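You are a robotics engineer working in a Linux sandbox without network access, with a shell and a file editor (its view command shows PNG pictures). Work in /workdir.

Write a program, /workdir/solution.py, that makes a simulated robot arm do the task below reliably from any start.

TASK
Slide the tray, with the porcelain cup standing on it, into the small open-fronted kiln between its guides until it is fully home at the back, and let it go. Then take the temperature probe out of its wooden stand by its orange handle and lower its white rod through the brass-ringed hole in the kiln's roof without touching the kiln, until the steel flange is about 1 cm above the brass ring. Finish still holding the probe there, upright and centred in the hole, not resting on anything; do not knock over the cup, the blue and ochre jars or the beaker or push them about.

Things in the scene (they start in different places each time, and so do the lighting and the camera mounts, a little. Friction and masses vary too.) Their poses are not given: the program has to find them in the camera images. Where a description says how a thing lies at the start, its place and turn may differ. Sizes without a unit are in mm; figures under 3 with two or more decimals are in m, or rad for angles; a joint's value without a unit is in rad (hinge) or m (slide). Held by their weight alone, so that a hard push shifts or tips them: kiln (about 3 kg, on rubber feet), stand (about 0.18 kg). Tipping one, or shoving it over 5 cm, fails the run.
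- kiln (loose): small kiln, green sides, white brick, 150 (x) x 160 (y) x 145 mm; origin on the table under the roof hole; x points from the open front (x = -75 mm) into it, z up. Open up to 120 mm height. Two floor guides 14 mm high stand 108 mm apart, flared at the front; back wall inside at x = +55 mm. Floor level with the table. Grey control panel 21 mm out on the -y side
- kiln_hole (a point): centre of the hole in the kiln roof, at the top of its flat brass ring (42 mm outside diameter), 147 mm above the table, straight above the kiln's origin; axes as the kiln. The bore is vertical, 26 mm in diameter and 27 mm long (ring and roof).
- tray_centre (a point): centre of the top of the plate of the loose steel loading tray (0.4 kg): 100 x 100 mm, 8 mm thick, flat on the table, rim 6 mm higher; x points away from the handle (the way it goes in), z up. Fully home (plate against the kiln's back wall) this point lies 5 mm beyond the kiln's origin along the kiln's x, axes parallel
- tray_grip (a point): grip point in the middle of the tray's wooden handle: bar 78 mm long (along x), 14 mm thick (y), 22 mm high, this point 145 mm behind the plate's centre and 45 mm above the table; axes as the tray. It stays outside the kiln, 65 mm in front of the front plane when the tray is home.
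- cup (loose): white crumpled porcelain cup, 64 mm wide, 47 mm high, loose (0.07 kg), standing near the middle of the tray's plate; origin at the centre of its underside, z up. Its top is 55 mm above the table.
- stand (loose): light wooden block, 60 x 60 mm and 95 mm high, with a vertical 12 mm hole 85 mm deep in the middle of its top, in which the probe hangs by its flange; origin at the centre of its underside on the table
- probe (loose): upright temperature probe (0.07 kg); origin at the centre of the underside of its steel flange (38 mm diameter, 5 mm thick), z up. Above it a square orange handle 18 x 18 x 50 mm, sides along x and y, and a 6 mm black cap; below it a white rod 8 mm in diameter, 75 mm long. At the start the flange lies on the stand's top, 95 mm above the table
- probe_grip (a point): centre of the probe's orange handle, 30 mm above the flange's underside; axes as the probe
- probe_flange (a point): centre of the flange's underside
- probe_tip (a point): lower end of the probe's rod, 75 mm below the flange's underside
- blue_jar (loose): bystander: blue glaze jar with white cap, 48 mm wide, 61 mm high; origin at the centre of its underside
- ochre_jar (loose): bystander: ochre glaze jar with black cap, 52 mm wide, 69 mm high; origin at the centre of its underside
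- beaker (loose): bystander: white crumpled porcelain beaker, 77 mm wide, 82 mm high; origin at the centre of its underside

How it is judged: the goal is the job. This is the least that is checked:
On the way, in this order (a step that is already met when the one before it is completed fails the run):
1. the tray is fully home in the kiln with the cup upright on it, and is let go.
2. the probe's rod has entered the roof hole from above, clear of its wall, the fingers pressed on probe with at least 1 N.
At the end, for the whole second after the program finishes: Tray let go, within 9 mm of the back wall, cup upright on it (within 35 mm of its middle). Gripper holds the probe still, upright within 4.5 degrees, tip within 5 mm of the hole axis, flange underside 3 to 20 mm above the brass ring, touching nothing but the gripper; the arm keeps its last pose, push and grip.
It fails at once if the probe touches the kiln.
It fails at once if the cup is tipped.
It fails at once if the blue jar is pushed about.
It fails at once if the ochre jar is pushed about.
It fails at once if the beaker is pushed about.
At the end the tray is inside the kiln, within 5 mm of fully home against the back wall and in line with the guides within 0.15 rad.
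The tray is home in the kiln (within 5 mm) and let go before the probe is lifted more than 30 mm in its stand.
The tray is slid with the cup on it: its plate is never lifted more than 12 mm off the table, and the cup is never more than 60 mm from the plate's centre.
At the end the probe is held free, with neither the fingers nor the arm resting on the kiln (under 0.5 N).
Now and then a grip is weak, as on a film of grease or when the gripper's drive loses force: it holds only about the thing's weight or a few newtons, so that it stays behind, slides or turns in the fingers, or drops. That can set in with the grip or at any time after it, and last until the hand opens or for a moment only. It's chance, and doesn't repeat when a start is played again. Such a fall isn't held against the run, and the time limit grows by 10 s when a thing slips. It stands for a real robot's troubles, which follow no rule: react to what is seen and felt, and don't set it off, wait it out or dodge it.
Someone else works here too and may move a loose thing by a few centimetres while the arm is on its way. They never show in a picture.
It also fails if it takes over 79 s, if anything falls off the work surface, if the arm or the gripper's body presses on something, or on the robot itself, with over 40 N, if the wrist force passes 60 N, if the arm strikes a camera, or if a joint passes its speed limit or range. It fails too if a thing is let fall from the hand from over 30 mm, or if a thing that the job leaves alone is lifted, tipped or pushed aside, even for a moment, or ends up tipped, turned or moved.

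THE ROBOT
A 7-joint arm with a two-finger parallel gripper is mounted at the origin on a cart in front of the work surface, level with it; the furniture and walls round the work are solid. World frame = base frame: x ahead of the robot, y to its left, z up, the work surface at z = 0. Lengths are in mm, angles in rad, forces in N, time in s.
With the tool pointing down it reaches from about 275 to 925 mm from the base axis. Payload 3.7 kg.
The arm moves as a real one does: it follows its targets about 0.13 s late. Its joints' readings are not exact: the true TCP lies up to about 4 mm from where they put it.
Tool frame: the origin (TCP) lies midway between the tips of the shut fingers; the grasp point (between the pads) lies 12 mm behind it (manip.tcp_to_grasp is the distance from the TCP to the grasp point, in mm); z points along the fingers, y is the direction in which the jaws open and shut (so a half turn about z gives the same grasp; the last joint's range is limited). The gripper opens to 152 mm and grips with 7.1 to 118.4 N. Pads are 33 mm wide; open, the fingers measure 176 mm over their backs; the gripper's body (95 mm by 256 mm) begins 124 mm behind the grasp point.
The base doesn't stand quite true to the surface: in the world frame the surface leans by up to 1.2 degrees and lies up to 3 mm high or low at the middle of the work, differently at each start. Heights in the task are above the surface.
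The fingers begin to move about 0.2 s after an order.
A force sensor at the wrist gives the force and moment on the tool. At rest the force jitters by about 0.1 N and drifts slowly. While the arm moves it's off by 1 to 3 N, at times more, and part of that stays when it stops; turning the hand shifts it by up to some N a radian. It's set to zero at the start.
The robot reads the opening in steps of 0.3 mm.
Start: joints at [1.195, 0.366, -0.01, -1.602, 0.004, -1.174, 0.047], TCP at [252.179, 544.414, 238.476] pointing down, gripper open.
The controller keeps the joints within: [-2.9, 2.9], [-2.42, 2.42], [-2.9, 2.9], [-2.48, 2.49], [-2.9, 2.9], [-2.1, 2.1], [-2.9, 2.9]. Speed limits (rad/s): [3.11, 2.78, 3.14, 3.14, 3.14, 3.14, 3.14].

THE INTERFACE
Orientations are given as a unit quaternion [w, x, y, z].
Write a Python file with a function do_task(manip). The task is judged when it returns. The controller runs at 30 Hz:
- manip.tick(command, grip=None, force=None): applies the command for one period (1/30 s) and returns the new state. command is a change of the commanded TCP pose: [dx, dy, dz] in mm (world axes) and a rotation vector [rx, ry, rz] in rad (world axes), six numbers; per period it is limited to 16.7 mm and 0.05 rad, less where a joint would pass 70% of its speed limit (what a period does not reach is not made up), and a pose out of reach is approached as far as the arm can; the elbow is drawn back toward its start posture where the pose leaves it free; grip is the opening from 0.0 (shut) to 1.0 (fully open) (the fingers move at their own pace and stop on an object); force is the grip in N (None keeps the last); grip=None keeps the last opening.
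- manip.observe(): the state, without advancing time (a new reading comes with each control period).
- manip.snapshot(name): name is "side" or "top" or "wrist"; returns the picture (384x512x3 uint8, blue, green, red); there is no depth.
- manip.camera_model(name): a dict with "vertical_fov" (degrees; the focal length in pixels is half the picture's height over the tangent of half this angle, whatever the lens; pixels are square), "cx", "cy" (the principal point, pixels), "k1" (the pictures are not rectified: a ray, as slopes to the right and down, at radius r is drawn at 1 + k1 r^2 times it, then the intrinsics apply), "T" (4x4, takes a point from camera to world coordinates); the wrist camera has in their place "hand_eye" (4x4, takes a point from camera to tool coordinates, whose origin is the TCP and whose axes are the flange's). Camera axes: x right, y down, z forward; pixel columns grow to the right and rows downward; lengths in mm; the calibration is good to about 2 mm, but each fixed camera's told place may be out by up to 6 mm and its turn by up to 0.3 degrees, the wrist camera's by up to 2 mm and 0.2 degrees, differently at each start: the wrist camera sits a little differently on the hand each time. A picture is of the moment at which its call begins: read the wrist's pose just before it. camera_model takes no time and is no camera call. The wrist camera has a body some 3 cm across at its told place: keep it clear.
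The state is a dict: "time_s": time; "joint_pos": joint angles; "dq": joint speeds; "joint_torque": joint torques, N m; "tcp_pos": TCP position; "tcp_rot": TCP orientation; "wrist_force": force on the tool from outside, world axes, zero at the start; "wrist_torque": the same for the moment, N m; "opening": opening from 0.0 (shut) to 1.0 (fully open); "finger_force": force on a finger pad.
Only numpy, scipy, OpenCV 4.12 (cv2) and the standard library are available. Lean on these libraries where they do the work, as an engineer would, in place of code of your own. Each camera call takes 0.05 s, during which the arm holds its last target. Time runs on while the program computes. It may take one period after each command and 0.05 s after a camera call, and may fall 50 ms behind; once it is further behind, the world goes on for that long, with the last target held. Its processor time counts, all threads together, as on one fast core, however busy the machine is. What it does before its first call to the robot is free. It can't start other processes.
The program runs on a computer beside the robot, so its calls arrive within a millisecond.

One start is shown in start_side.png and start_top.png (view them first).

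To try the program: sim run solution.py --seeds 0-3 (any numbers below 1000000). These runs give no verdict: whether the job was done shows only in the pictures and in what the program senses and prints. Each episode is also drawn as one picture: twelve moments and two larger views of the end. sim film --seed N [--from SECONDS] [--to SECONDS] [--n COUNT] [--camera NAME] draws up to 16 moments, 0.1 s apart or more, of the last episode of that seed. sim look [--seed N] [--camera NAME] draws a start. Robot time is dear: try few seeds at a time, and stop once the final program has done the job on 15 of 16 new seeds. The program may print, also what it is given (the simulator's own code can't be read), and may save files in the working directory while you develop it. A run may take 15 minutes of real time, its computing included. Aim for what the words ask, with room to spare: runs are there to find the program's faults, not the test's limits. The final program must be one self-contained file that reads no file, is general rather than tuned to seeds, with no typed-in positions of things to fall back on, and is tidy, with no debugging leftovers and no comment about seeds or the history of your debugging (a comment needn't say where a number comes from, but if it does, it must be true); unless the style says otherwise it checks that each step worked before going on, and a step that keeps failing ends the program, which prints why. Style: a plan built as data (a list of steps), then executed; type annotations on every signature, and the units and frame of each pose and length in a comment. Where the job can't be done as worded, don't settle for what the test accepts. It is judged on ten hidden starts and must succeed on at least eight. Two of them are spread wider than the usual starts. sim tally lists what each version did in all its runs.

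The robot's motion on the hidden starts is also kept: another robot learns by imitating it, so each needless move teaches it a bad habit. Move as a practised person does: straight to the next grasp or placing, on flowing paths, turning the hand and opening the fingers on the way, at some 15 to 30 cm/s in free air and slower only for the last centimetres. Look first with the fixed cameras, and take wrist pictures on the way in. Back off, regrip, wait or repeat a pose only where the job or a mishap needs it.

View /workdir/start_side.png

View /workdir/start_top.png

```bash
cd /workdir; ls -la; sim --help; sim run --help; sim look --help; sim film --help; python3 -V; nproc
```

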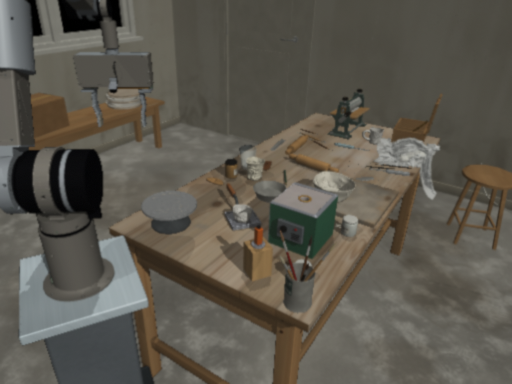

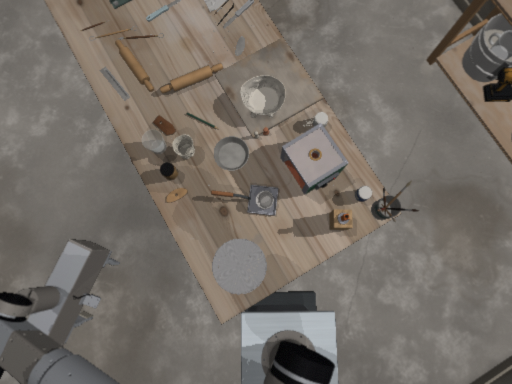

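```text
total 464
drwxr-xr-x  3 agent agent   4096 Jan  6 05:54 .
drwxr-xr-x 23 root  root    4096 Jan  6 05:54 ..
drwxr-xr-x  2 agent agent   4096 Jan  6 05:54 pics
-rw-r--r--  1 agent agent 210211 Jan  1  1970 start_side.png
-rw-r--r--  1 agent agent 248964 Jan  1  1970 start_top.png
usage: sim [-h] {run,look,film,tally} ...

positional arguments:
  {run,look,film,tally}

options:
  -h, --help            show this help message and exit
usage: sim run [-h] [--seeds SEEDS] [--film] program

positional arguments:
  program

options:
  -h, --help     show this help message and exit
  --seeds SEEDS
  --film
usage: sim look [-h] [--seed SEED] [--camera CAMERA]

options:
  -h, --help       show this help message and exit
  --seed SEED
  --camera CAMERA
usage: sim film [-h] [--seed SEED] [--from START] [--to STOP] [--n N]
                [--camera CAMERA]

options:
  -h, --help       show this help message and exit
  --seed SEED
  --from START
  --to STOP
  --n N
  --camera CAMERA
Python 3.13.15
4
```

```bash
cd /workdir; sim tally; for s in 0 1 2; do sim look --seed $s; done; sim look --seed 0 --camera wrist; ls -la pics; python3 -c "
import cv2,scipy,numpy;print(cv2.__version__,scipy.__version__,numpy.__version__)
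import matplotlib"
```

```text
no runs yet
picture: /workdir/pics/look_1.png
picture: /workdir/pics/look_2.png
picture: /workdir/pics/look_3.png
picture: /workdir/pics/look_4.png
total 824
drwxr-xr-x 2 agent agent   4096 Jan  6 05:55 .
drwxr-xr-x 3 agent agent   4096 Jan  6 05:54 ..
-rw-r--r-- 1 agent agent 214663 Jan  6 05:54 look_1.png
-rw-r--r-- 1 agent agent 215907 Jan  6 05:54 look_2.png
-rw-r--r-- 1 agent agent 220381 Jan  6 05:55 look_3.png
-rw-r--r-- 1 agent agent 178643 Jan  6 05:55 look_4.png
4.12.0 1.16.1 2.3.5
Traceback (most recent call last):
  File "<string>", line 3, in <module>
    import matplotlib
ModuleNotFoundError: No module named 'matplotlib'
```

View /workdir/pics/look_1.png

View /workdir/pics/look_2.png

View /workdir/pics/look_4.png

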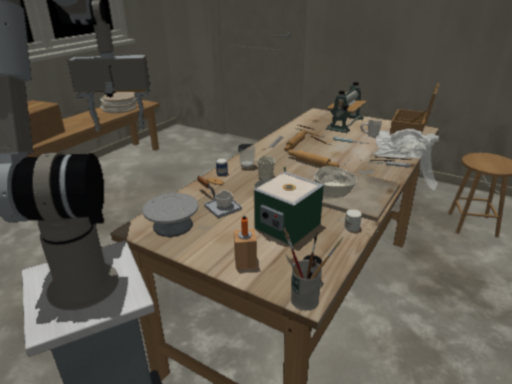

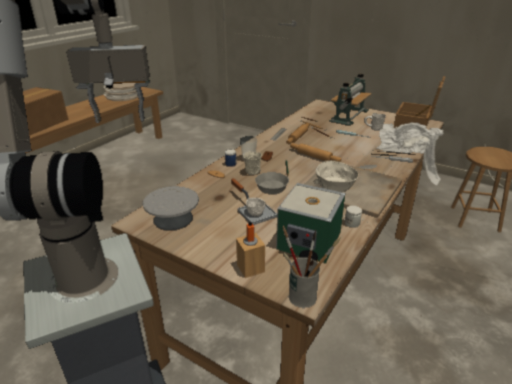

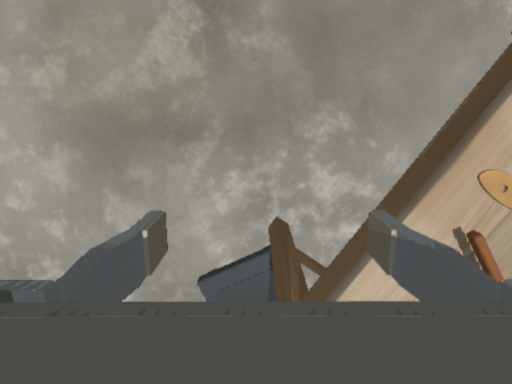

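```bash
cd /workdir; mkdir -p data; cat > dump.py <<'E'
import numpy as np, cv2, pickle, time, os
def do_task(manip):
    d={'st':manip.observe()}
    for n in ('side','top','wrist'):
        d[n]=manip.snapshot(n); d[n+'_m']=manip.camera_model(n)
    np.set_printoptions(precision=3,suppress=True)
    print({k:v for k,v in d.items() if k not in('side','top','wrist')}); print(dir(manip), manip.tcp_to_grasp, os.getcwd())
    k=len([f for f in os.listdir('/workdir/data') if f.startswith('start')])
    pickle.dump(d,open('/workdir/data/start_%d.pkl'%int(abs(d['top_m']['T'][0][3])*1000),'wb'))
E
sim run dump.py --seeds 0-1; ls data; for s in 0 1 2 3 4 5 6 7 8 9 10 11; do sim look --seed $s --camera top; done
```

```text
seed 0: ran (1.45 s)
  peaks (forces smoothed over 0.04 s; joint_speed as a share of its limit): {'wrist_N': 0.03, 'joint_speed': 0.0}
  printed:
    {'st': {'time_s': 0.0, 'joint_pos': array([ 1.195,  0.367, -0.01 , -1.603,  0.004, -1.174,  0.047]), 'dq': array([-0.002, -0.001, -0.002, -0.   ,  0.001,  0.005,  0.   ]), 'joint_torque': array([ -0.192, -50.613,  -2.572,  28.518,  -1.156,  -0.05 ,   0.052]), 'tcp_pos': array([251.892, 544.009, 237.758]), 'tcp_rot': array([ 0.   ,  0.843,  0.538, -0.001]), 'wrist_force': array([0., 0., 0.]), 'wrist_torque': array([-0.003, -0.002, -0.004]), 'finger_force': 0.0, 'opening': 1.0005181007345227}, 'side_m': {'vertical_fov': 51.119850042301444, 'cx': 250.60375979912533, 'cy': 190.28897916421465, 'k1': -0.011858416059236963, 'T': array([[   0.884,   -0.24 ,    0.401,   25.852],
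           [  -0.466,   -0.404,    0.787, -965.054],
           [  -0.027,   -0.883,   -0.469,  728.414],
           [   0.   ,    0.   ,    0.   ,    1.   ]])}, 'top_m': {'vertical_fov': 51.7574543781883, 'cx': 257.4447266046649, 'cy': 184.367890583813, 'k1': -0.00582224274448717, 'T': array([[   0.003,   -0.985,    0.171,  344.219],
           [  -1.   ,   -0.001,    0.009,   80.906],
           [  -0.009,   -0.171,   -0.985, 1408.3  ],
           [   0.   ,    0.   ,    0.   ,    1.   ]])}, 'wrist_m': {'vertical_fov': 59.75437305860892, 'cx': 256.7996073735256, 'cy': 195.99734855406592, 'k1': 0.008563716390188342, 'hand_eye': array([[   0.   ,   -0.974,   -0.226,   81.883],
           [   1.   ,    0.   ,    0.   ,   -6.619],
           [   0.   ,   -0.226,    0.974, -243.243],
           [   0.   ,    0.   ,    0.   ,    1.   ]])}}
    ['Unreachable', '__class__', '__delattr__', '__dict__', '__dir__', '__doc__', '__eq__', '__format__', '__ge__', '__getattribute__', '__getstate__', '__gt__', '__hash__', '__init__', '__init_subclass__', '__le__', '__lt__', '__module__', '__ne__', '__new__', '__reduce__', '__reduce_ex__', '__repr__', '__setattr__', '__sizeof__', '__str__', '__subclasshook__', '__weakref__', 'camera_model', 'observe', 'snapshot', 'tcp_to_grasp', 'tick'] 11.5 /workdir
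seed 1: ran (1.45 s)
  peaks (forces smoothed over 0.04 s; joint_speed as a share of its limit): {'wrist_N': 0.03, 'joint_speed': 0.0}
  printed:
    {'st': {'time_s': 0.0, 'joint_pos': array([ 1.195,  0.367, -0.01 , -1.603,  0.004, -1.174,  0.047]), 'dq': array([-0.002, -0.   ,  0.002,  0.002,  0.001,  0.002,  0.001]), 'joint_torque': array([ -0.891, -49.528,  -2.704,  21.457,  -1.163,   0.061,   0.051]), 'tcp_pos': array([251.874, 544.01 , 237.754]), 'tcp_rot': array([ 0.   ,  0.843,  0.538, -0.001]), 'wrist_force': array([0., 0., 0.]), 'wrist_torque': array([ 0.004, -0.009,  0.003]), 'finger_force': 0.0, 'opening': 1.0005181007345227}, 'side_m': {'vertical_fov': 51.119850042301444, 'cx': 250.60375979912533, 'cy': 190.28897916421465, 'k1': -0.011858416059236963, 'T': array([[   0.89 ,   -0.252,    0.379,   55.861],
           [  -0.455,   -0.449,    0.769, -951.052],
           [  -0.024,   -0.857,   -0.515,  769.743],
           [   0.   ,    0.   ,    0.   ,    1.   ]])}, 'top_m': {'vertical_fov': 51.7574543781883, 'cx': 257.4447266046649, 'cy': 184.367890583813, 'k1': -0.00582224274448717, 'T': array([[  -0.019,   -0.991,    0.131,  366.734],
           [  -1.   ,    0.018,   -0.008,   87.427],
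           [   0.005,   -0.131,   -0.991, 1404.177],
           [   0.   ,    0.   ,    0.   ,    1.   ]])}, 'wrist_m': {'vertical_fov': 59.75437305860892, 'cx': 256.7996073735256, 'cy': 195.99734855406592, 'k1': 0.008563716390188342, 'hand_eye': array([[   0.   ,   -0.974,   -0.226,   81.883],
           [   1.   ,    0.   ,    0.   ,   -6.618],
           [   0.   ,   -0.226,    0.974, -243.242],
           [   0.   ,    0.   ,    0.   ,    1.   ]])}}
    ['Unreachable', '__class__', '__delattr__', '__dict__', '__dir__', '__doc__', '__eq__', '__format__', '__ge__', '__getattribute__', '__getstate__', '__gt__', '__hash__', '__init__', '__init_subclass__', '__le__', '__lt__', '__module__', '__ne__', '__new__', '__reduce__', '__reduce_ex__', '__repr__', '__setattr__', '__sizeof__', '__str__', '__subclasshook__', '__weakref__', 'camera_model', 'observe', 'snapshot', 'tcp_to_grasp', 'tick'] 11.5 /workdir
2 run
start_344218.pkl
start_366734.pkl
picture: /workdir/pics/look_5.png
picture: /workdir/pics/look_6.png
picture: /workdir/pics/look_7.png
picture: /workdir/pics/look_8.png
picture: /workdir/pics/look_9.png
picture: /workdir/pics/look_10.png
picture: /workdir/pics/look_11.png
picture: /workdir/pics/look_12.png
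picture: /workdir/pics/look_13.png
picture: /workdir/pics/look_14.png
picture: /workdir/pics/look_15.png
picture: /workdir/pics/look_16.png
```

```bash
cd /workdir; python3 -c "
import cv2,numpy as np
ims=[cv2.resize(cv2.imread('pics/look_%d.png'%i)[60:300,110:430],None,fx=2,fy=2,interpolation=cv2.INTER_CUBIC) for i in range(5,17)]
cv2.imwrite('m.png',np.vstack([np.hstack(ims[i:i+3]) for i in (0,3)]))
cv2.imwrite('m2.png',np.vstack([np.hstack(ims[i:i+3]) for i in (6,9)]))
"
```

View /workdir/m.png

View /workdir/m2.png

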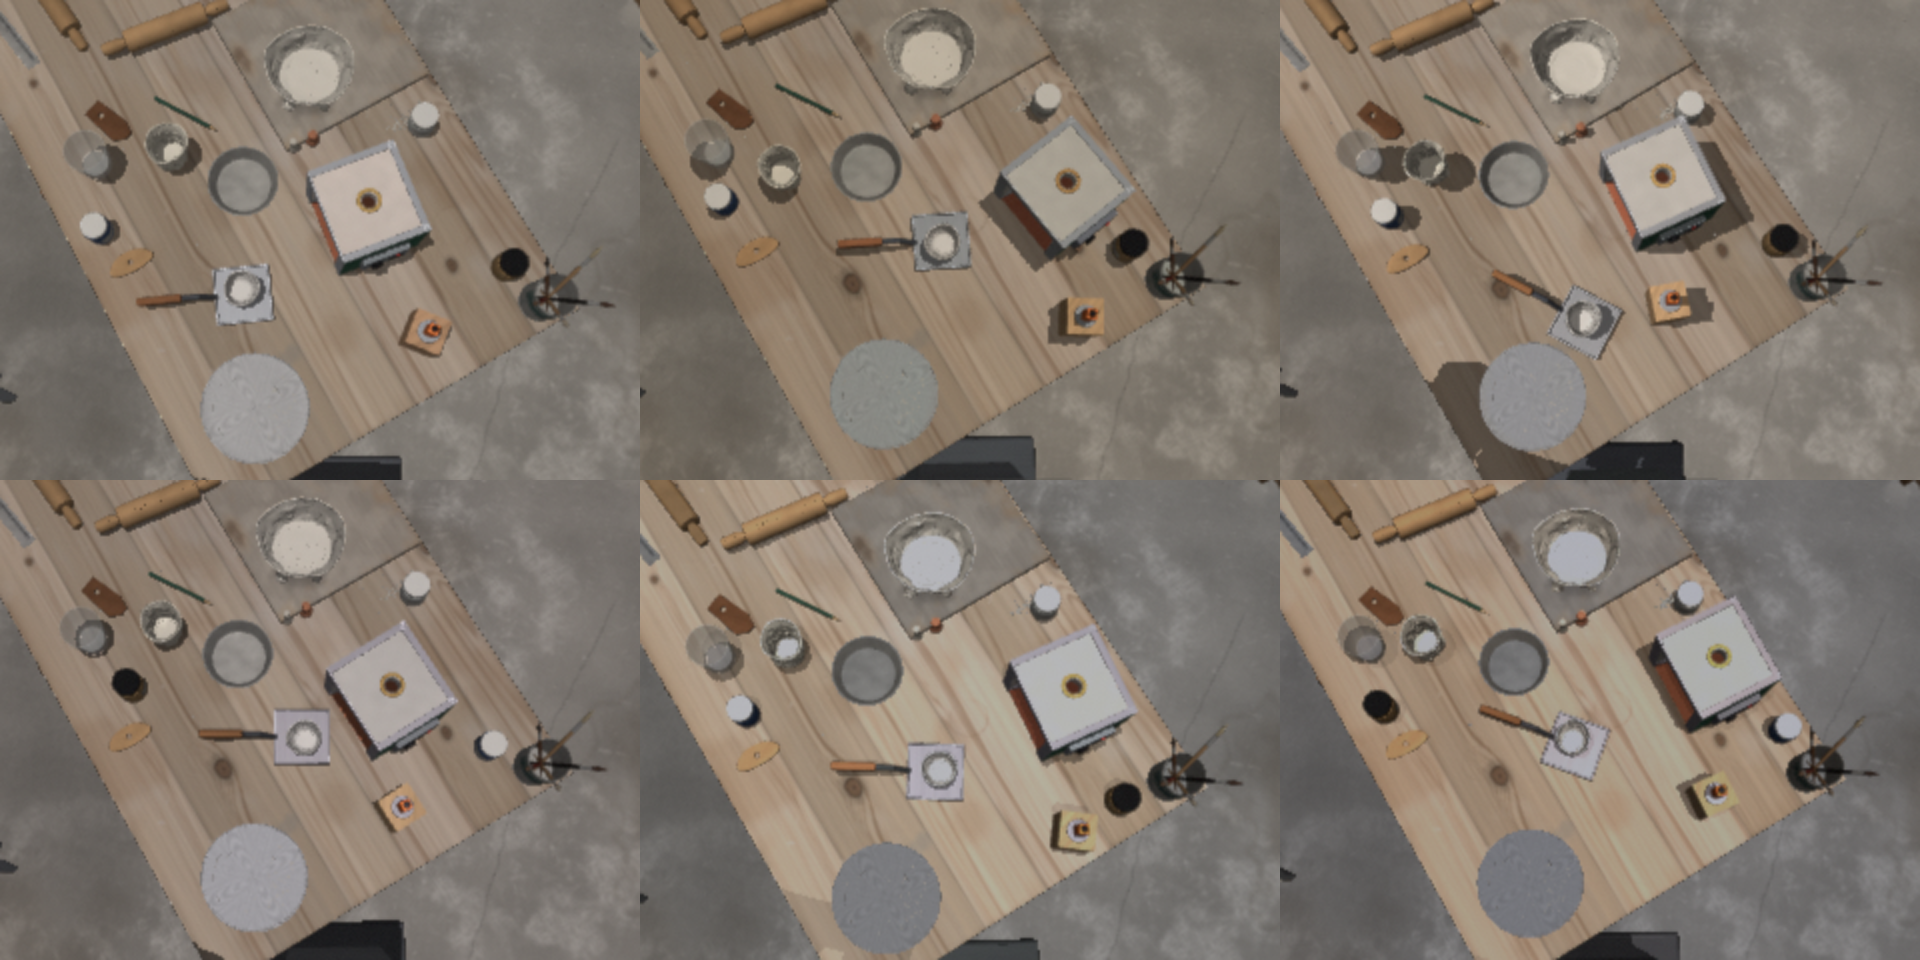

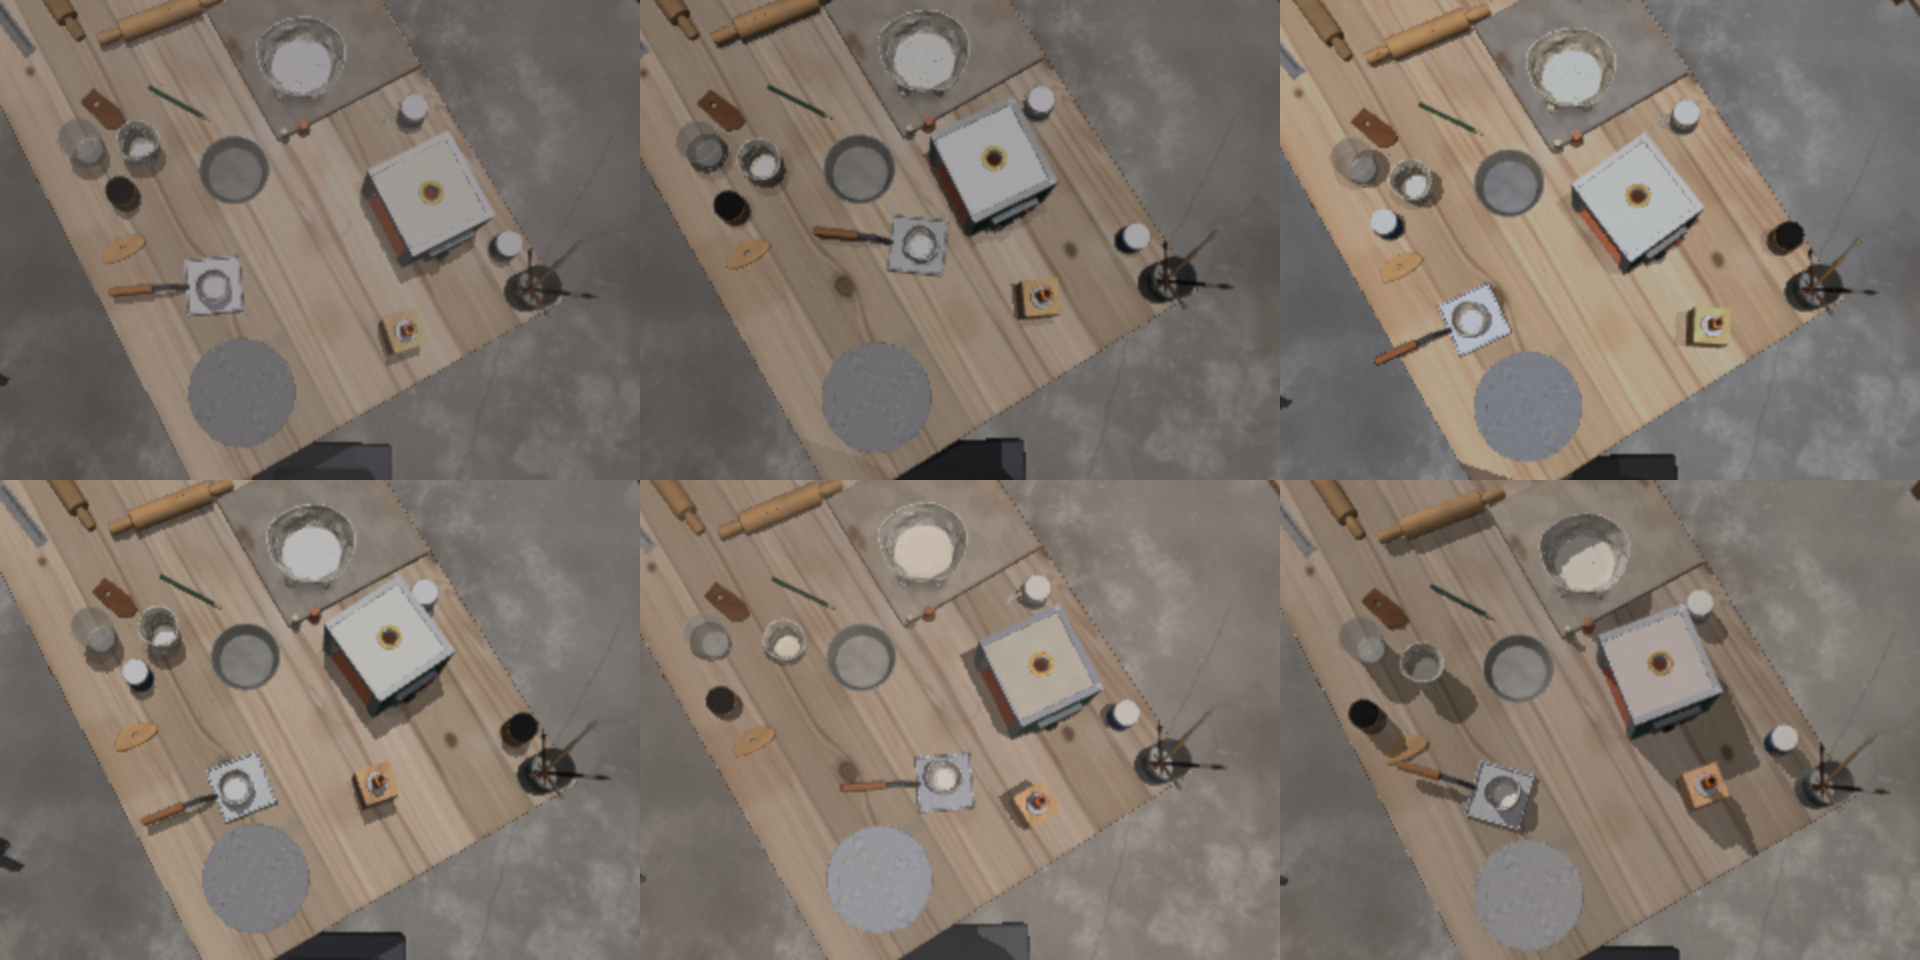

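```bash
cd /workdir; sim run dump.py --seeds 2-11 | grep -c ran; cat > util.py <<'E'
import numpy as np, cv2, pickle, glob, os
from scipy.spatial.transform import Rotation as R
np.set_printoptions(precision=2,suppress=True,linewidth=160)
def starts(): return [pickle.load(open(f,'rb')) for f in sorted(glob.glob('data/start_*.pkl'),key=os.path.getmtime)]
def proj(m,T,P):
    f=192/np.tan(np.radians(m['vertical_fov'])/2)
    q=(np.asarray(P,float)-T[:3,3])@T[:3,:3]; s=q[...,:2]/q[...,2:]
    s=s*(1+m['k1']*(s**2).sum(-1,keepdims=True)); return s*f+[m['cx'],m['cy']]
def ortho(img,m,T,z,x0,x1,y0,y1,res):
    X,Y=np.meshgrid(np.arange(x1,x0,-res),np.arange(y1,y0,-res),indexing='ij')
    uv=proj(m,T,np.stack([X,Y,np.full_like(X,z,float)],-1)).astype(np.float32)
    return cv2.remap(img,uv[...,0],uv[...,1],cv2.INTER_CUBIC)
def wristT(m,st):
    T=np.eye(4);q=st['tcp_rot'];T[:3,:3]=R.from_quat(q,scalar_first=True).as_matrix();T[:3,3]=st['tcp_pos'];return T@np.array(m['hand_eye'])
E
python3 -c "
from util import *
S=starts();print(len(S));o=[]
for d in S[:2]:
  im=ortho(d['top'],d['top_m'],d['top_m']['T'],0,100.,900,-500.,500,1)
  for x in range(100,900,100): cv2.line(im,(0,900-x),(1000,900-x),(0,255,0),1);cv2.putText(im,str(x),(0,900-x),0,.5,(0,255,255))
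  for y in range(-500,500,100): cv2.line(im,(500-y,0),(500-y,800),(0,255,0),1);cv2.putText(im,str(y),(500-y,15),0,.5,(0,255,255))
  o.append(im)
cv2.imwrite('m.png',np.hstack(o))
cv2.imwrite('m2.png',np.vstack([np.hstack([cv2.resize(d['side'][130:320,130:380],None,fx=3.6,fy=3.6,interpolation=cv2.INTER_CUBIC) for d in S[i:i+2]]) for i in (0,2)]))
"
```

View /workdir/m.png

View /workdir/m2.png

```text
10
12
```

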